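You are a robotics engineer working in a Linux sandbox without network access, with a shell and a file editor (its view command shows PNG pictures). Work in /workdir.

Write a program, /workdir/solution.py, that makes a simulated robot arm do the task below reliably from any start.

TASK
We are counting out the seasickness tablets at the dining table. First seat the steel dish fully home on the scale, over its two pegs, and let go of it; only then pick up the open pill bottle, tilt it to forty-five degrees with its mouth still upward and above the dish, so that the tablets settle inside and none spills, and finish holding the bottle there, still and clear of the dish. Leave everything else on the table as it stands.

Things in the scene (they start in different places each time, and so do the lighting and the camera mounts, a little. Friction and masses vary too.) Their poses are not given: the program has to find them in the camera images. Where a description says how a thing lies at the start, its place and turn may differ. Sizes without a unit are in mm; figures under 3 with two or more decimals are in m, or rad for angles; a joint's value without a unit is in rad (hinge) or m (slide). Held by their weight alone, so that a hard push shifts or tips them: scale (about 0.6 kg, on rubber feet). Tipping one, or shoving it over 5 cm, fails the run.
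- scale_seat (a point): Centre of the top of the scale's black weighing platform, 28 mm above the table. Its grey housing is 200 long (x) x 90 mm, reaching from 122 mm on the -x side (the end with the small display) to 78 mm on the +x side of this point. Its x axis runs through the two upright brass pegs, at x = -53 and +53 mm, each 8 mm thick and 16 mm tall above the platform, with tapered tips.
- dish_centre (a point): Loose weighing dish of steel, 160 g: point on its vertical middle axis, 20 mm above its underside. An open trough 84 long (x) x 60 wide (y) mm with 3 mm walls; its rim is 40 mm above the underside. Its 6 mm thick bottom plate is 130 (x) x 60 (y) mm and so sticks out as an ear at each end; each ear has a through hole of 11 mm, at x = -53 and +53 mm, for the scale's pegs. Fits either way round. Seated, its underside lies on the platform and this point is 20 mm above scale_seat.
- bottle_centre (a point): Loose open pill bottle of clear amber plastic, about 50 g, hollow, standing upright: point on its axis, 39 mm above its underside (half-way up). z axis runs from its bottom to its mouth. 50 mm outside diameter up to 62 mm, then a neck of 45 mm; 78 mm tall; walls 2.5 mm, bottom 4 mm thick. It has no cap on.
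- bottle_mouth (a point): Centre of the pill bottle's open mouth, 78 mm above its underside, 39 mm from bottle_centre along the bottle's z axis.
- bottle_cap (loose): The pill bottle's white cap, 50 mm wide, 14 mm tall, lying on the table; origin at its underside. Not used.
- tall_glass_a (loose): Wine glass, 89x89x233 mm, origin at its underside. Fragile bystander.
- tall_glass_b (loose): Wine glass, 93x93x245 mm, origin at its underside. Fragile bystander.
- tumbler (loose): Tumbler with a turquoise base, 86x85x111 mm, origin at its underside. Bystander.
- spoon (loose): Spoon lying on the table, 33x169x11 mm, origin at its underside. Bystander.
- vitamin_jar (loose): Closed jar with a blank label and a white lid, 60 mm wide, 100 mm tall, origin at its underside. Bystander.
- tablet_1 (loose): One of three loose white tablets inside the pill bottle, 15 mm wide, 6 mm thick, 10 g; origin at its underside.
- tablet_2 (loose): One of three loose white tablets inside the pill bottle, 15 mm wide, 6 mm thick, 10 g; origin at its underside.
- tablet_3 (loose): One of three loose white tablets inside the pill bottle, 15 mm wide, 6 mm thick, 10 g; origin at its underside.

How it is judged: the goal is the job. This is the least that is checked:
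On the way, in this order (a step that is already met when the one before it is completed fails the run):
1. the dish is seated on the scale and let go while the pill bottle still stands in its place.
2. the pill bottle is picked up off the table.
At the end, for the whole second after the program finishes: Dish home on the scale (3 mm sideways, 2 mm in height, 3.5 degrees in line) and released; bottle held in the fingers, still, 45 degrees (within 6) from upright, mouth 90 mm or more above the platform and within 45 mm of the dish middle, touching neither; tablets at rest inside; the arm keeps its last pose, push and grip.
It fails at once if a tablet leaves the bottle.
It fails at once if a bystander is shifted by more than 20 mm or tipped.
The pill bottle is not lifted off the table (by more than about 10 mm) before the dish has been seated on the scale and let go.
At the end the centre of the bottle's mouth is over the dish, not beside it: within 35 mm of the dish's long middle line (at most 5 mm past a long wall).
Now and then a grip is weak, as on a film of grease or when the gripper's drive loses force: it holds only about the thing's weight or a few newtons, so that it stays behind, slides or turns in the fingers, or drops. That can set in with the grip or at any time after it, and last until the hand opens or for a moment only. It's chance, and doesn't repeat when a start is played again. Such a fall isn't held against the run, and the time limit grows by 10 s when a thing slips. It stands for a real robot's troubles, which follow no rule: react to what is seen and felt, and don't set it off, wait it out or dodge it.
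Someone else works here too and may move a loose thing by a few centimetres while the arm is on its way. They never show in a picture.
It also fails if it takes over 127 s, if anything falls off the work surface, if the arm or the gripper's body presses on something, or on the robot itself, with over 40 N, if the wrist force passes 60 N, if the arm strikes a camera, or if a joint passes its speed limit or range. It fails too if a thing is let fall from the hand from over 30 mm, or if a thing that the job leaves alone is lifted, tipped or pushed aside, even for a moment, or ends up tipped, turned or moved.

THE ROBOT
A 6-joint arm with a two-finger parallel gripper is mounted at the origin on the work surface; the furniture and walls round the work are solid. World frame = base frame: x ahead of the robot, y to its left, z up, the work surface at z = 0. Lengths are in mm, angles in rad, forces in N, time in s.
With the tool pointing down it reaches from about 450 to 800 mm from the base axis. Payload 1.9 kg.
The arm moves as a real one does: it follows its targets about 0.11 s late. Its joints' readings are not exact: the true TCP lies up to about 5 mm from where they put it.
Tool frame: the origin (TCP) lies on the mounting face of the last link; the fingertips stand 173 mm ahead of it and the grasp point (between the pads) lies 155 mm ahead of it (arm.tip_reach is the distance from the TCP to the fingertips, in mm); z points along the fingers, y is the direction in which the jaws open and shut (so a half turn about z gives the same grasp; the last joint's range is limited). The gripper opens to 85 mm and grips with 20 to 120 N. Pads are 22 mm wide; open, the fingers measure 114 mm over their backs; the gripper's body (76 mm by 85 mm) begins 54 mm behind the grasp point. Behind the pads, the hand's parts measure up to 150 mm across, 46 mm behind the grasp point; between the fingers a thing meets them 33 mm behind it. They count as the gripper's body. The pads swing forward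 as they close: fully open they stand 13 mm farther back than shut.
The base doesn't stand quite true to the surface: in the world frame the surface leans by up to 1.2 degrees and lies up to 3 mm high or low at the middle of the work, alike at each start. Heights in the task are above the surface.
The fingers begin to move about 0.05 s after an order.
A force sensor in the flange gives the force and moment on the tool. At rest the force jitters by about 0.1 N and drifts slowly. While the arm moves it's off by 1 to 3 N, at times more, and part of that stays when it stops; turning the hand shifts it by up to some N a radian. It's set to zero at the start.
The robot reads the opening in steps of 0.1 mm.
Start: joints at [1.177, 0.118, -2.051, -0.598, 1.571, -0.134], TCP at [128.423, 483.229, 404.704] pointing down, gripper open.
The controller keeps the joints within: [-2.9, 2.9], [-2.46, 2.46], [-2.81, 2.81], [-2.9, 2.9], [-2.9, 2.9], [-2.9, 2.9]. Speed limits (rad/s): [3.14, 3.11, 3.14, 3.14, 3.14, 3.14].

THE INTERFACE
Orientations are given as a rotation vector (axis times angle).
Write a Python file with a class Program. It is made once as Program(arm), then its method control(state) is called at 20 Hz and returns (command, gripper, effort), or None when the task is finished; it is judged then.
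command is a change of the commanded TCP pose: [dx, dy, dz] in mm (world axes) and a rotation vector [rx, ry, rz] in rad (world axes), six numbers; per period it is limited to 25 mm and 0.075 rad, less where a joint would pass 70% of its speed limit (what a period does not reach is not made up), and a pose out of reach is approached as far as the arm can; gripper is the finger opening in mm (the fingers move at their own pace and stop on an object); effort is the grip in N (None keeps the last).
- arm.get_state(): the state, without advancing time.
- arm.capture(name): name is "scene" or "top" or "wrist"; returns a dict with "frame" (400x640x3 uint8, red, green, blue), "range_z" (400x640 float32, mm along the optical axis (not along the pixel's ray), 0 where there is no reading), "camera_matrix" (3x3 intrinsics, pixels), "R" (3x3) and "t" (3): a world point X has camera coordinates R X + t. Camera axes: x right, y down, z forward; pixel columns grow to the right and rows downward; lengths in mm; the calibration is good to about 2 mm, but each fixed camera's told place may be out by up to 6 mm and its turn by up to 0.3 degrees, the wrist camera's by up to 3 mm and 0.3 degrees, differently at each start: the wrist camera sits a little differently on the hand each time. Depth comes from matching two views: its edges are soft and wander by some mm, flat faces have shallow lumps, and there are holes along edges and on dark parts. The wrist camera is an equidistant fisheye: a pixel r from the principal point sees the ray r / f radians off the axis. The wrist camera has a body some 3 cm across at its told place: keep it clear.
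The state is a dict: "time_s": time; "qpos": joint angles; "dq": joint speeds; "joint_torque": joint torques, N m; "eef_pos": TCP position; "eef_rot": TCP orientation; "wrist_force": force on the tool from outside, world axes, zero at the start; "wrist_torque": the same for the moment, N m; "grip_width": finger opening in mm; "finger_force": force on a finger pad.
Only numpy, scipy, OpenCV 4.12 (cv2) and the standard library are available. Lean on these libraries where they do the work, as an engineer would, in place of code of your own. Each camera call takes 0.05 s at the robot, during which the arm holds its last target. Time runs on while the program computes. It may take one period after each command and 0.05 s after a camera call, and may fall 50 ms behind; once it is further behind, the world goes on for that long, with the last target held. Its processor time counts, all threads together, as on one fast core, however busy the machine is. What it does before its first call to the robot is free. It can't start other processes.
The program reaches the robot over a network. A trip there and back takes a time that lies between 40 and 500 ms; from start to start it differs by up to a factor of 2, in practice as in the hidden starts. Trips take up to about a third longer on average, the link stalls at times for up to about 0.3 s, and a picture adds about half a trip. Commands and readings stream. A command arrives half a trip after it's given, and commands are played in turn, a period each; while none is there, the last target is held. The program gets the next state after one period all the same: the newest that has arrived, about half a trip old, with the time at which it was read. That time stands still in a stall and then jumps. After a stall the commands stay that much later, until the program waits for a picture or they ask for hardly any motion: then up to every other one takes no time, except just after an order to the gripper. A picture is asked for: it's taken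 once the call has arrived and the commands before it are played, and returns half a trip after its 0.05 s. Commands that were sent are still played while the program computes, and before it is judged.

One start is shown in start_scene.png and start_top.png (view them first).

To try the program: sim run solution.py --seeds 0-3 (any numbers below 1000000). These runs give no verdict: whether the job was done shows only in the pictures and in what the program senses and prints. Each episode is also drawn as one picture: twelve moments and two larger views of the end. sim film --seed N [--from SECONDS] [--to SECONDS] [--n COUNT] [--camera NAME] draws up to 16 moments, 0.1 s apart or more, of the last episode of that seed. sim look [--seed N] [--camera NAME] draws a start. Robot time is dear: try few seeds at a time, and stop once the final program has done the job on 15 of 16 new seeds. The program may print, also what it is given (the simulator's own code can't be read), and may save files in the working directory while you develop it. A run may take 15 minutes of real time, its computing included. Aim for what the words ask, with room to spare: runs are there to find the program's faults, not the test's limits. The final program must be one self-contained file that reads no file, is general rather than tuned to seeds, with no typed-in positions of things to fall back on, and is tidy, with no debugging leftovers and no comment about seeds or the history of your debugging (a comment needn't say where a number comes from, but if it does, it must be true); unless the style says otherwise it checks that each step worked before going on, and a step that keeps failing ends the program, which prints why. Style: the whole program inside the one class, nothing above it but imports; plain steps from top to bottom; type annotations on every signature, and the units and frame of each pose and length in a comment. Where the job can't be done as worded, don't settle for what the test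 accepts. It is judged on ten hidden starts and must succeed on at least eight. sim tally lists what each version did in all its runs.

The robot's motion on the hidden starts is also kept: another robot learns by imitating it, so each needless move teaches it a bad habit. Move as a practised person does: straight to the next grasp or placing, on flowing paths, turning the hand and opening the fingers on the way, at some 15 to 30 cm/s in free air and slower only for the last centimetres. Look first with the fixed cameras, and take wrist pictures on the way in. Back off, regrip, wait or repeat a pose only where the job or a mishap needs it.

View /workdir/start_scene.png

View /workdir/start_top.png

```bash
cd /workdir; ls -la; sim --help; sim run --help; sim look --help; sim film --help; nproc; python3 -c "import numpy,scipy,cv2,sys;print(sys.version,numpy.__version__,scipy.__version__,cv2.__version__)"; python3 -c "import matplotlib"
```

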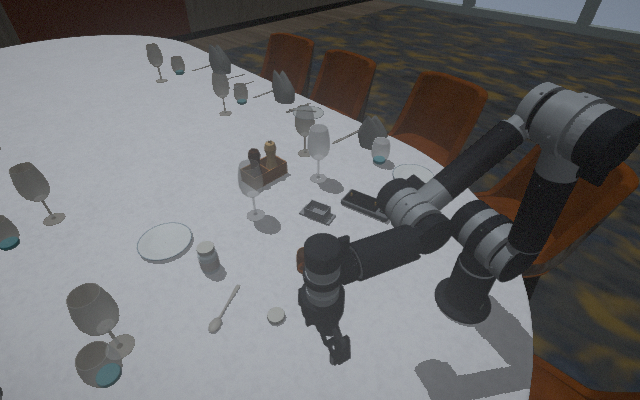

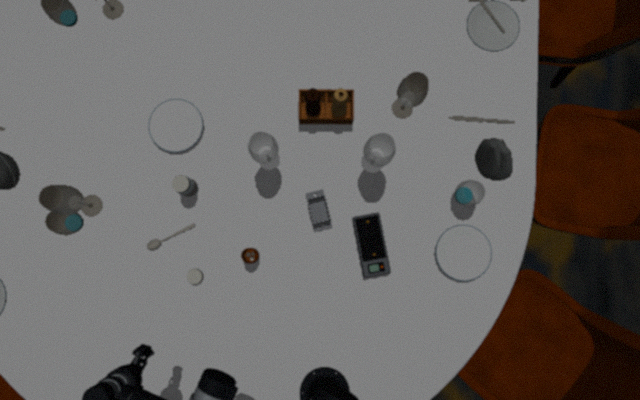

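```text
total 812
drwxr-xr-x  3 agent agent   4096 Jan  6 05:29 .
drwxr-xr-x 23 root  root    4096 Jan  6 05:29 ..
drwxr-xr-x  2 agent agent   4096 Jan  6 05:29 pics
-rw-r--r--  1 agent agent 386704 Jan  1  1970 start_scene.png
-rw-r--r--  1 agent agent 427152 Jan  1  1970 start_top.png
usage: sim [-h] {run,look,film,tally} ...

positional arguments:
  {run,look,film,tally}

options:
  -h, --help            show this help message and exit
usage: sim run [-h] [--seeds SEEDS] [--film] program

positional arguments:
  program

options:
  -h, --help     show this help message and exit
  --seeds SEEDS
  --film
usage: sim look [-h] [--seed SEED] [--camera CAMERA]

options:
  -h, --help       show this help message and exit
  --seed SEED
  --camera CAMERA
usage: sim film [-h] [--seed SEED] [--from START] [--to STOP] [--n N]
                [--camera CAMERA]

options:
  -h, --help       show this help message and exit
  --seed SEED
  --from START
  --to STOP
  --n N
  --camera CAMERA
4
3.13.15 (main, Aug  5 2026, 12:25:43) [GCC 15.3.0] 2.3.5 1.16.1 4.12.0
Traceback (most recent call last):
  File "<string>", line 1, in <module>
    import matplotlib
ModuleNotFoundError: No module named 'matplotlib'
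```

```bash
cd /workdir; mkdir -p data; cat > probe.py <<'E'
import numpy as np, pickle, time, os
class Program:
    def __init__(s, arm):
        s.arm=arm; d={}
        d['s0']=arm.get_state()
        for n in ['top','scene','wrist','top']:
            c=arm.capture(n); d[n if n not in d else n+'2']=c; print(n,arm.get_state()['time_s'])
        print(d['s0'], arm.tip_reach, [a for a in dir(arm) if not a.startswith('_')])
        for n in ['top','scene','wrist']:
            c=d[n]; print(n,c.keys(),c['camera_matrix'],c['R'],-c['R'].T@c['t'])
        k=len(os.listdir('/workdir/data'))
        pickle.dump(d,open(f'/workdir/data/p{k}.pkl','wb'))
    def control(s,state):
        return None
E
sim run probe.py --seeds 0-1; ls data pics; for s in 2 3 4 5; do sim look --seed $s --camera top; done
```

```text
seed 0: ran (3.5 s)
  peaks (forces smoothed over 0.04 s; joint_speed as a share of its limit): {'wrist_N': 0.02, 'joint_speed': 0.0}
  printed:
    top 0.3833
    scene 0.9333
    wrist 1.475
    top 2.0417
    {'time_s': 0.0, 'qpos': array([ 1.1770105 ,  0.11820751, -2.05138061, -0.59755969,  1.57080358,
           -0.1340118 ]), 'dq': array([ 1.96032954e-03, -9.09534968e-04, -3.22815045e-03, -7.30852190e-04,
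           -2.92167473e-03,  2.89781042e-05]), 'joint_torque': array([-3.60609165e-01, -1.88012369e+01,  1.50814662e+01, -4.38284244e+00,
           -1.48185448e-02,  2.15489447e-03]), 'eef_pos': array([128.40117644, 483.19073906, 404.18347171]), 'eef_rot': array([ 2.48997305e+00,  1.91463286e+00, -1.68347110e-03]), 'wrist_force': array([0., 0., 0.]), 'wrist_torque': array([-9.04213663e-05, -1.27225751e-03,  7.69601800e-04]), 'finger_force': 0.0, 'grip_width': 85.375} 173.4 ['IKError', 'capture', 'get_state', 'tip_reach']
    top dict_keys(['frame', 'range_z', 'camera_matrix', 'R', 't']) [[459.06338419   0.         318.16971044]
     [  0.         459.06338419 207.28526947]
     [  0.           0.           1.        ]] [[ 0.00261404 -0.99995903 -0.00866615]
     [-0.99791949 -0.00205025 -0.06443974]
     [ 0.06441933  0.00881657 -0.99788397]] [ 501.90809352   17.13756145 1505.05239021]
    scene dict_keys(['frame', 'range_z', 'camera_matrix', 'R', 't']) [[344.30776913   0.         316.39930398]
     [  0.         344.30776913 200.47553366]
     [  0.           0.           1.        ]] [[-0.76155382 -0.64795216 -0.0139205 ]
     [-0.41667196  0.50595023 -0.75524753]
     [ 0.49640735 -0.56936136 -0.65529183]] [-69.02246565 720.53072044 899.97986819]
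    wrist dict_keys(['frame', 'range_z', 'camera_matrix', 'R', 't']) [[309.70691629   0.         316.77833942]
     [  0.         309.70691629 203.64457644]
     [  0.           0.           1.        ]] [[ 0.96652792 -0.25655944 -0.00102023]
     [-0.24678806 -0.9307889   0.26968069]
     [-0.07013874 -0.26040214 -0.96294926]] [166.37948824 543.80826369 373.05489853]
seed 1: ran (3.88 s)
  peaks (forces smoothed over 0.04 s; joint_speed as a share of its limit): {'wrist_N': 0.02, 'joint_speed': 0.0}
  printed:
    top 0.4417
    scene 1.0917
    wrist 1.7333
    top 2.375
    {'time_s': 0.0, 'qpos': array([ 1.17701606,  0.11821261, -2.05138836, -0.59756522,  1.57080515,
           -0.1339971 ]), 'dq': array([-0.00040357,  0.00075685, -0.00272397,  0.00054958,  0.00365631,
            0.00301167]), 'joint_torque': array([-3.59404772e-01, -1.88085199e+01,  1.50842151e+01, -4.38201764e+00,
           -8.68122639e-03,  5.10532780e-03]), 'eef_pos': array([128.3981628 , 483.19087039, 404.17861475]), 'eef_rot': array([ 2.48997999e+00,  1.91462007e+00, -1.69464919e-03]), 'wrist_force': array([0., 0., 0.]), 'wrist_torque': array([0.01474619, 0.00983023, 0.00555653]), 'finger_force': 0.0, 'grip_width': 85.375} 173.4 ['IKError', 'capture', 'get_state', 'tip_reach']
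    top dict_keys(['frame', 'range_z', 'camera_matrix', 'R', 't']) [[459.06338419   0.         318.16971044]
     [  0.         459.06338419 207.28526947]
     [  0.           0.           1.        ]] [[-0.01929516 -0.99980006 -0.00524775]
     [-0.99893724  0.01949772 -0.04176389]
     [ 0.04185786  0.00443634 -0.99911373]] [ 501.60410032    6.49299095 1500.46505683]
    scene dict_keys(['frame', 'range_z', 'camera_matrix', 'R', 't']) [[344.30776913   0.         316.39930398]
     [  0.         344.30776913 200.47553366]
     [  0.           0.           1.        ]] [[-0.73173743 -0.68158545  0.00126735]
     [-0.44701257  0.47849904 -0.75578994]
     [ 0.514529   -0.55360631 -0.65481292]] [-52.80503603 738.88898061 902.54899579]
    wrist dict_keys(['frame', 'range_z', 'camera_matrix', 'R', 't']) [[309.70691629   0.         316.77833942]
     [  0.         309.70691629 203.64457644]
     [  0.           0.           1.        ]] [[ 0.96652795 -0.25655931 -0.0010204 ]
     [-0.24678791 -0.93078903  0.26968039]
     [-0.0701388  -0.26040181 -0.96294935]] [166.37874961 543.80850552 373.05264459]
2 run
data:
p0.pkl
p1.pkl

pics:
picture: /workdir/pics/look_1.png
picture: /workdir/pics/look_2.png
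picture: /workdir/pics/look_3.png
picture: /workdir/pics/look_4.png
```

```bash
cd /workdir; cat > v.py <<'E'
import pickle,numpy as np,cv2
ims=[cv2.imread(f'pics/look_{i}.png') for i in range(1,5)]
print(ims[0].shape)
cv2.imwrite('a.png',np.vstack([np.hstack(ims[:2]),np.hstack(ims[2:])]))
def cloud(c,fish=False):
    K=c['camera_matrix'];v,u=np.mgrid[:400,:640];x=(u-K[0,2])/K[0,0];y=(v-K[1,2])/K[1,1]
    if fish:
        r=np.hypot(x,y)+1e-9;s=np.tan(r)/r;x=x*s;y=y*s
    z=c['range_z'];P=np.stack([x*z,y*z,z],-1)
    return (P-c['t'])@c['R']
rows=[]
for k in (0,1):
    d=pickle.load(open(f'data/p{k}.pkl','rb'))
    c=d['top'];P=cloud(c)
    h=cv2.applyColorMap(np.clip((P[...,2]+20)*2,0,255).astype(np.uint8),cv2.COLORMAP_TURBO);h[c['range_z']==0]=0
    f=lambda a:cv2.resize(a[110:320,150:450],None,fx=3,fy=3,interpolation=cv2.INTER_NEAREST)
    rows.append(np.hstack([f(c['frame'][...,::-1]),f(h)]))
cv2.imwrite('b.png',np.vstack(rows))
rows=[]
for n in ('scene','wrist'):
    c=d[n];P=cloud(c,n=='wrist')
    h=cv2.applyColorMap(np.clip((P[...,2]+20)*2,0,255).astype(np.uint8),cv2.COLORMAP_TURBO);h[c['range_z']==0]=0
    rows.append(np.hstack([c['frame'][...,::-1],h]))
cv2.imwrite('c.png',np.vstack(rows))
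E
python3 v.py
```

View /workdir/a.png

View /workdir/b.png

View /workdir/c.png

```text
(400, 640, 3)
```

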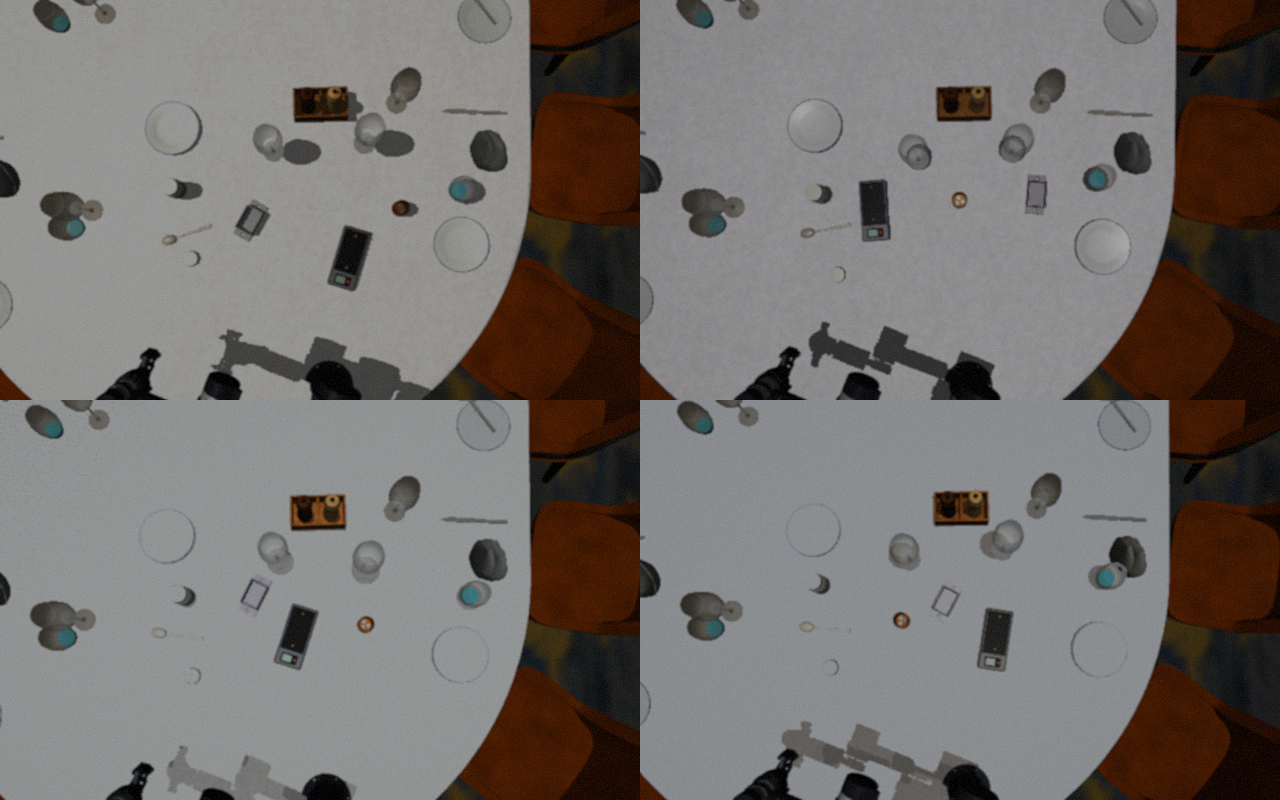

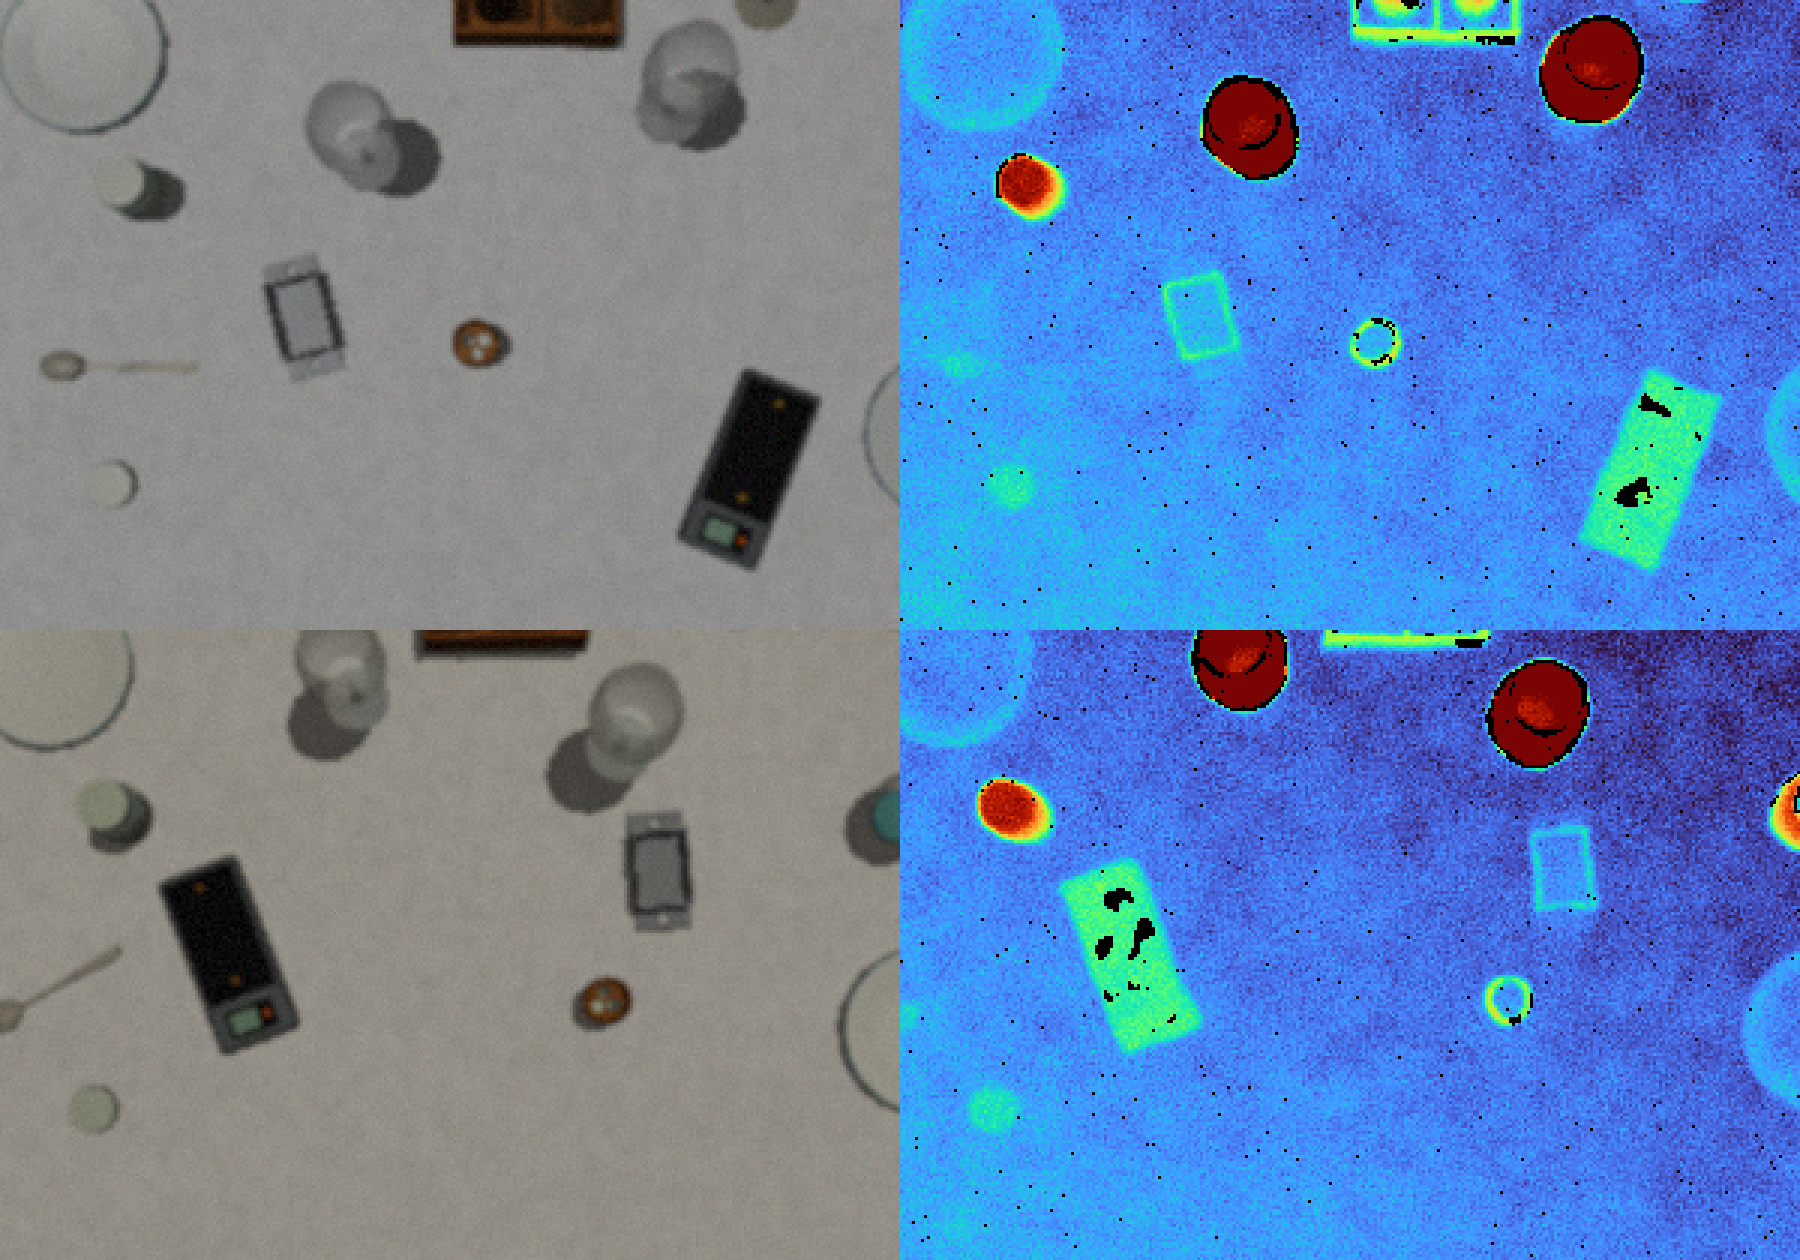

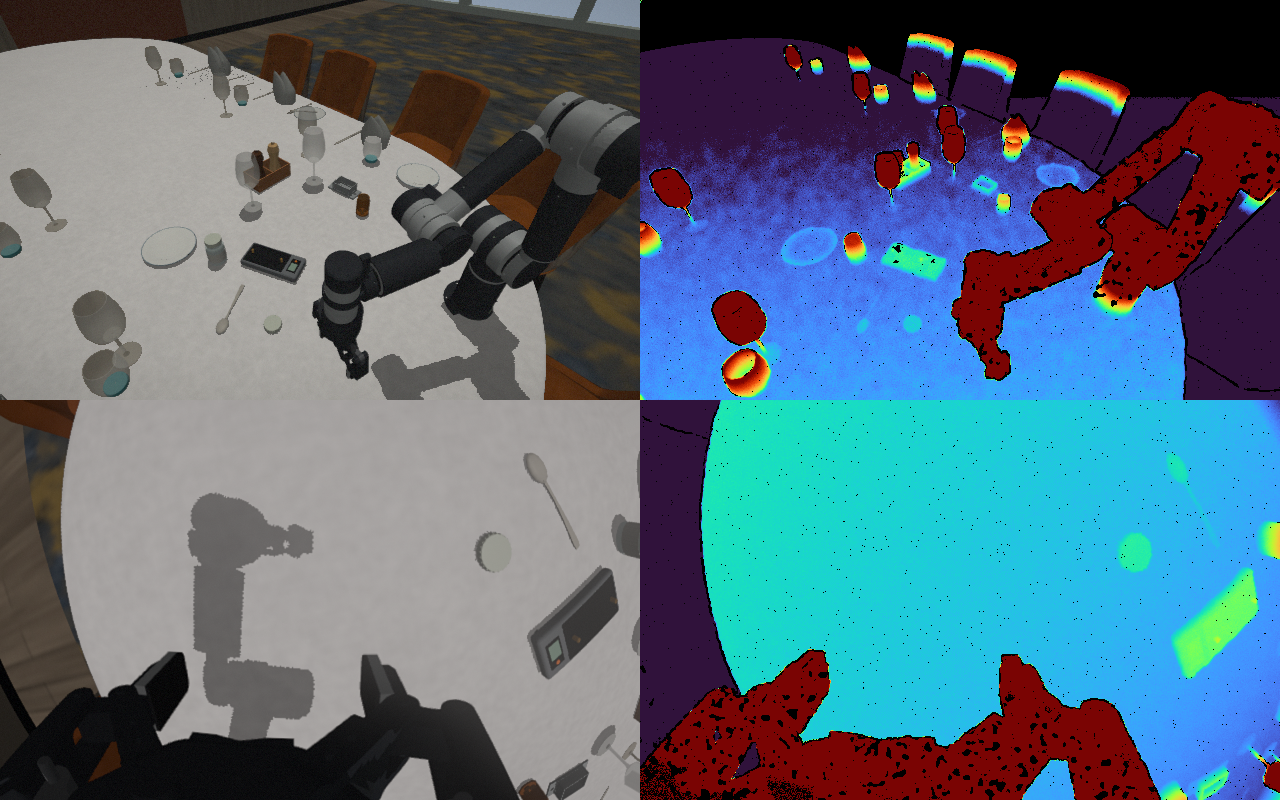

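```bash
cd /workdir; for s in $(seq 6 21); do sim look --seed $s --camera top >/dev/null; done; cat > u.py <<'E'
import pickle,numpy as np,cv2
from scipy.spatial.transform import Rotation as Rot
np.set_printoptions(precision=3,suppress=True,linewidth=160)
def cloud(c,fish=False):
    K=c['camera_matrix'];v,u=np.mgrid[:400,:640];x=(u-K[0,2])/K[0,0];y=(v-K[1,2])/K[1,1]
    if fish:
        r=np.hypot(x,y)+1e-9;s=np.tan(r)/r;x=x*s;y=y*s
    z=c['range_z'];P=np.stack([x*z,y*z,z],-1)
    return (P-c['t'])@c['R']
def grid(ims,n):
    ims=list(ims)
    while len(ims)%n: ims.append(ims[0]*0)
    return np.vstack([np.hstack(ims[i:i+n]) for i in range(0,len(ims),n)])
E
cat > v.py <<'E'
from u import *
cv2.imwrite('a.png',grid([cv2.imread(f'pics/look_{i}.png')[70:330,130:530] for i in range(5,21)],4))
for k in (0,1):
    d=pickle.load(open(f'data/p{k}.pkl','rb'))
    for n in ('top','top2','scene','wrist'):
        P=cloud(d[n],n=='wrist')[d[n]['range_z']>0]
        P=P[(np.hypot(P[:,0]-500,P[:,1])<(450 if n!='wrist' else 700))&(abs(P[:,2])<30)]
        A=np.c_[P[:,0]-500,P[:,1],np.ones(len(P))];m=np.ones(len(P),bool)
        for i in range(6):
            c=np.linalg.lstsq(A[m],P[m,2],rcond=None)[0];r=P[:,2]-A@c;m=abs(r)<2.5*r[m].std()
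        print(k,n,np.degrees(c[:2]),c[2],r[m].std())
    s=d['s0'];R=Rot.from_rotvec(s['eef_rot']).as_matrix();c=d['wrist']
    print(R.T@(-c['R'].T@c['t']-s['eef_pos']),R.T@c['R'].T)
E
python3 v.py
```

View /workdir/a.png

```text
0 top [-1.045  0.565] 1.6182303912698164 3.529165470720528
0 top2 [-1.064  0.582] 1.510483531690229 3.530838834826536
0 scene [-1.216  0.847] -4.600286367548996 2.13739015365475
0 wrist [-0.88   0.939] 1.2657394429953077 0.7275044146954524
[68.377 21.139 31.042] [[ 0.    -0.963 -0.269]
 [ 1.     0.001 -0.001]
 [ 0.001 -0.269  0.963]]
1 top [-1.102  0.787] -2.12451528516274 3.517111387840563
1 top2 [-1.106  0.761] -2.1473422913463667 3.5326551284090737
1 scene [-0.925  0.768] -4.918139425875015 2.1201543038460717
1 wrist [-0.722  0.871] 3.516767643062368 0.7278588175031153
[68.378 21.141 31.038] [[ 0.    -0.963 -0.268]
 [ 1.     0.001 -0.001]
 [ 0.001 -0.268  0.963]]
```

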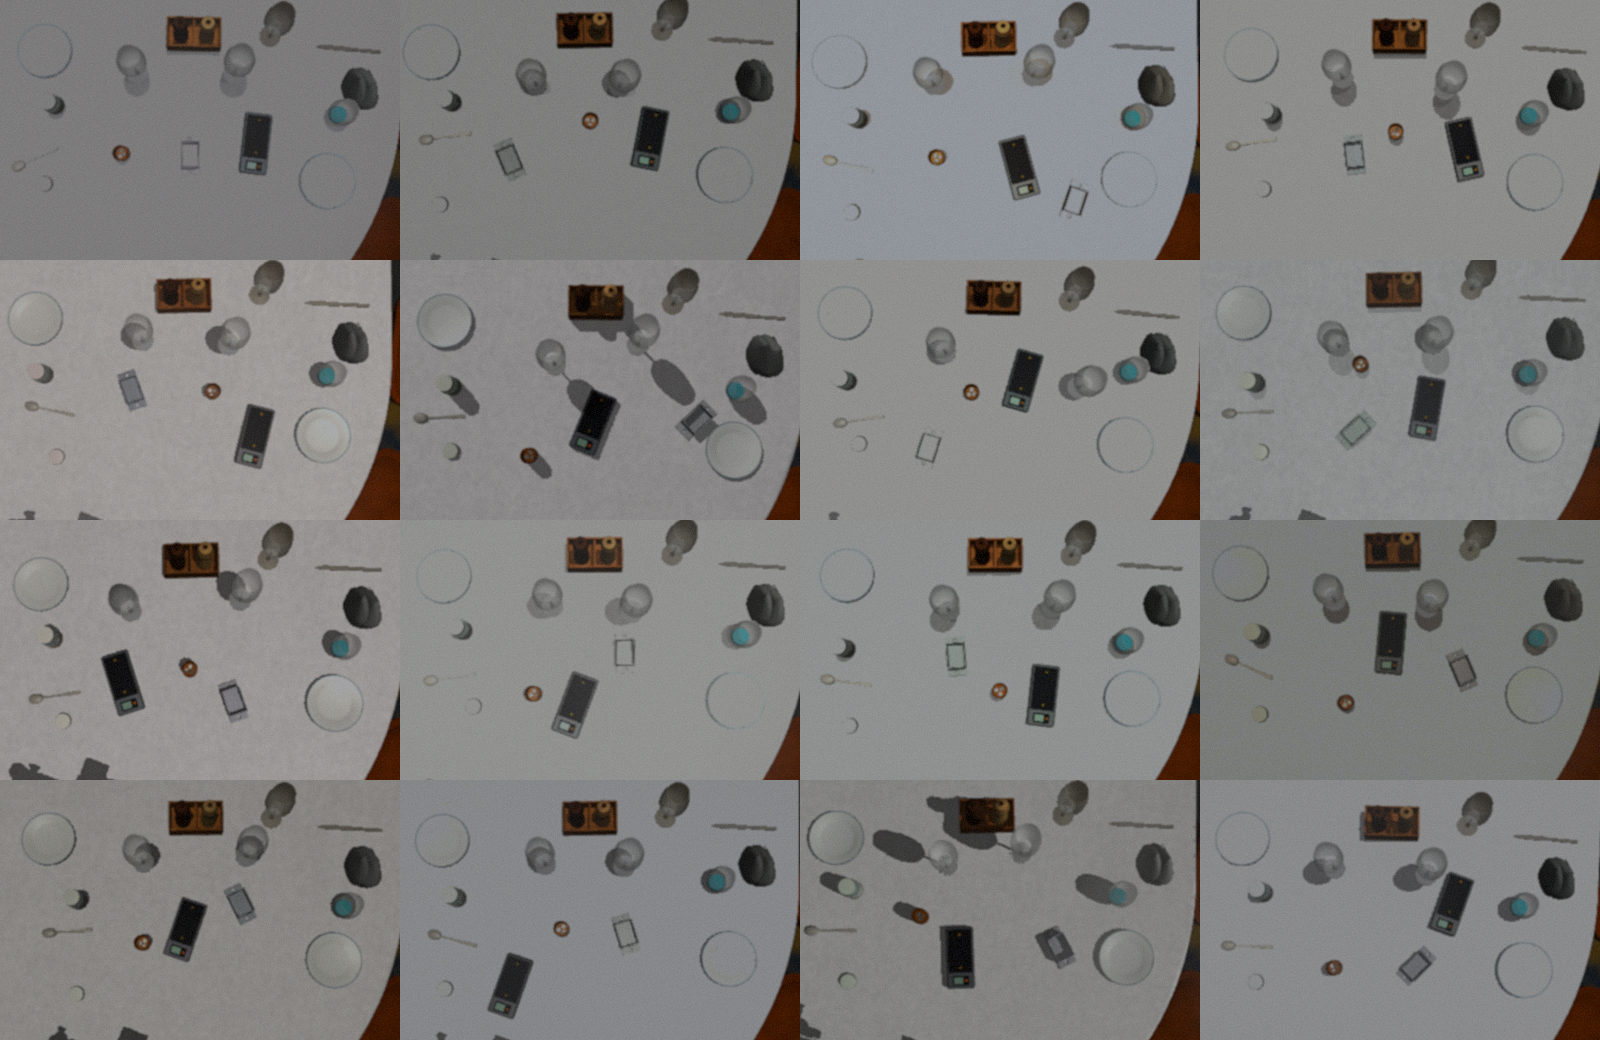

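```bash
cd /workdir; cat > base.py <<'E'
import numpy as np, cv2, pickle, os
from scipy.spatial.transform import Rotation
class Base:
    CELL=3.0
    def __init__(s,arm):
        s.arm=arm; s.T=np.eye(3); s.o=np.zeros(3); s.grip=85.; s.effort=40.
        s.log=[]; s.pics=[]; s.steps=s.run()
    def control(s,state):
        s.state=state; s.log.append((state,getattr(s,'pose',None),s.grip))
        c=next(s.steps,None)
        if c is None:
            pickle.dump(dict(log=s.log,pics=s.pics,T=s.T,o=s.o),open('/workdir/data/e%d.pkl'%len(os.listdir('/workdir/data')),'wb'));return None
        return c,s.grip,s.effort
    def cap(s,n,tag=''):
        c=s.arm.capture(n); c['name']=n;c['tag']=tag;c['pose']=getattr(s,'pose',None);c['state']=s.arm.get_state(); s.pics.append(c); return c
    def cloud(s,c):
        K=c['camera_matrix'];v,u=np.mgrid[:400,:640];x=(u-K[0,2])/K[0,0];y=(v-K[1,2])/K[1,1]
        z=np.where(c['range_z']>0,c['range_z'],np.nan);P=np.stack([x*z,y*z,z],-1)
        return ((P-c['t'])@c['R']-s.o)@s.T
    def plane(s,c):
        P=s.cloud(c)[::3,::3].reshape(-1,3);P=P[(np.hypot(P[:,0]-500,P[:,1])<450)&(abs(P[:,2])<30)]
        A=np.c_[P[:,:2],np.ones(len(P))];m=np.ones(len(P),bool)
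        for i in range(6):
            k=np.linalg.lstsq(A[m],P[m,2],rcond=None)[0];r=P[:,2]-A@k;m=abs(r)<2.5*r[m].std()
        s.T=Rotation.from_rotvec([k[1],-k[0],0]).as_matrix();s.o=np.array([0,0,k[2]])
    def ortho(s,c,z):
        X,Y=np.meshgrid(np.arange(200,850,3.),np.arange(-500,500,3.),indexing='ij')
        P=(np.stack([X,Y,X*0+z],-1)@s.T.T+s.o)@c['R'].T+c['t'];uv=P@c['camera_matrix'].T;uv=(uv[...,:2]/uv[...,2:]).astype(np.float32)
        H=s.cloud(c)[...,2].astype(np.float32);bad=np.isnan(H)
        H0=np.nan_to_num(H);F=cv2.GaussianBlur(H0,(0,0),2)/np.maximum(cv2.GaussianBlur((~bad).astype(np.float32),(0,0),2),1e-6)
        H=np.where(bad,F,H0)
        return X,Y,cv2.remap(H,uv,None,1),cv2.remap(c['frame'],uv,None,1)
    def find(s,c,kind):
        X,Y,H,C=s.ortho(c,dict(scale=26,dish=30,bottle=65)[kind]);H=np.clip(H,-10,60)
        n=dict(scale=40,dish=22,bottle=14)[kind];a,b=np.mgrid[-n:n+1,-n:n+1]*3.
        best=(-9,)
        for th in np.radians(np.arange(-90,90,5 if kind!='bottle' else 360)):
            x=a*np.cos(th)+b*np.sin(th);y=-a*np.sin(th)+b*np.cos(th)
            if kind=='scale': t=(abs(x)<100)&(abs(y)<45)
            if kind=='dish': d=np.maximum(abs(x)-40.5,abs(y)-28.5);t=np.exp(-d**2/30)+.3*(d<0)
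            if kind=='bottle': t=np.exp(-(np.hypot(x,y)-22)**2/30)
            r=cv2.matchTemplate(H,np.float32(t),cv2.TM_CCOEFF_NORMED);i,j=np.unravel_index(r.argmax(),r.shape)
            if r[i,j]>best[0]: best=(r[i,j],X[i+n,j+n],Y[i+n,j+n],th)
        return np.array(best)
    def tcp(s,p):
        R=s.T@Rotation.from_euler('ZX',[p[3],np.pi+p[4]]).as_matrix()
        return s.T@p[:3]+s.o-155*R[:,2],R
    def measured(s):
        R=s.T.T@Rotation.from_rotvec(s.state['eef_rot']).as_matrix()
        return np.r_[s.T.T@(s.state['eef_pos']-s.o)+155*R[:,2],np.arctan2(R[1,0],R[0,0]),0]
    def move(s,*legs):
        path=[s.pose]
        for p,v in legs:
            p=np.array(p,float);d=p-path[-1];n=int(np.ceil(max(np.linalg.norm(d[:3])/v,np.linalg.norm(d[3:])/1.0)/.05))
            path+=list(np.linspace(path[-1],p,n+1)[1:])
        w=np.hanning(11)[1:-1];w/=w.sum();path=np.pad(path,((7,8),(0,0)),'edge')
        for i in range(len(path)-8):
            s.pose=w@path[i:i+9];p,R=s.tcp(s.pose)
            yield np.r_[p-s.sent[0],Rotation.from_matrix(R@s.sent[1].T).as_rotvec()]
            s.sent=p,R
    def wait(s,t):
        for i in range(int(t*20)): yield np.zeros(6)
E
cat > v.py <<'E'
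from u import *
from base import *
import time
class B(Base):
    def run(s): yield
for k in (0,1):
    d=pickle.load(open(f'data/p{k}.pkl','rb'));b=B(None);c=d['top'];b.plane(c)
    for kind in ('scale','dish','bottle'):
        t=time.time();print(kind,b.find(c,kind),time.time()-t)
E
python3 v.py
```

```text
scale [   0.94   410.    -230.      -0.349] 0.08957695960998535
dish [  0.891 572.    250.      0.262] 0.08403778076171875
bottle [  0.889 542.     61.     -1.571] 0.033513545989990234
scale [  0.95  533.    310.      0.349] 0.07421326637268066
dish [   0.876  620.    -155.       0.087] 0.08205366134643555
bottle [  0.896 479.    -92.     -1.571] 0.03200864791870117
```

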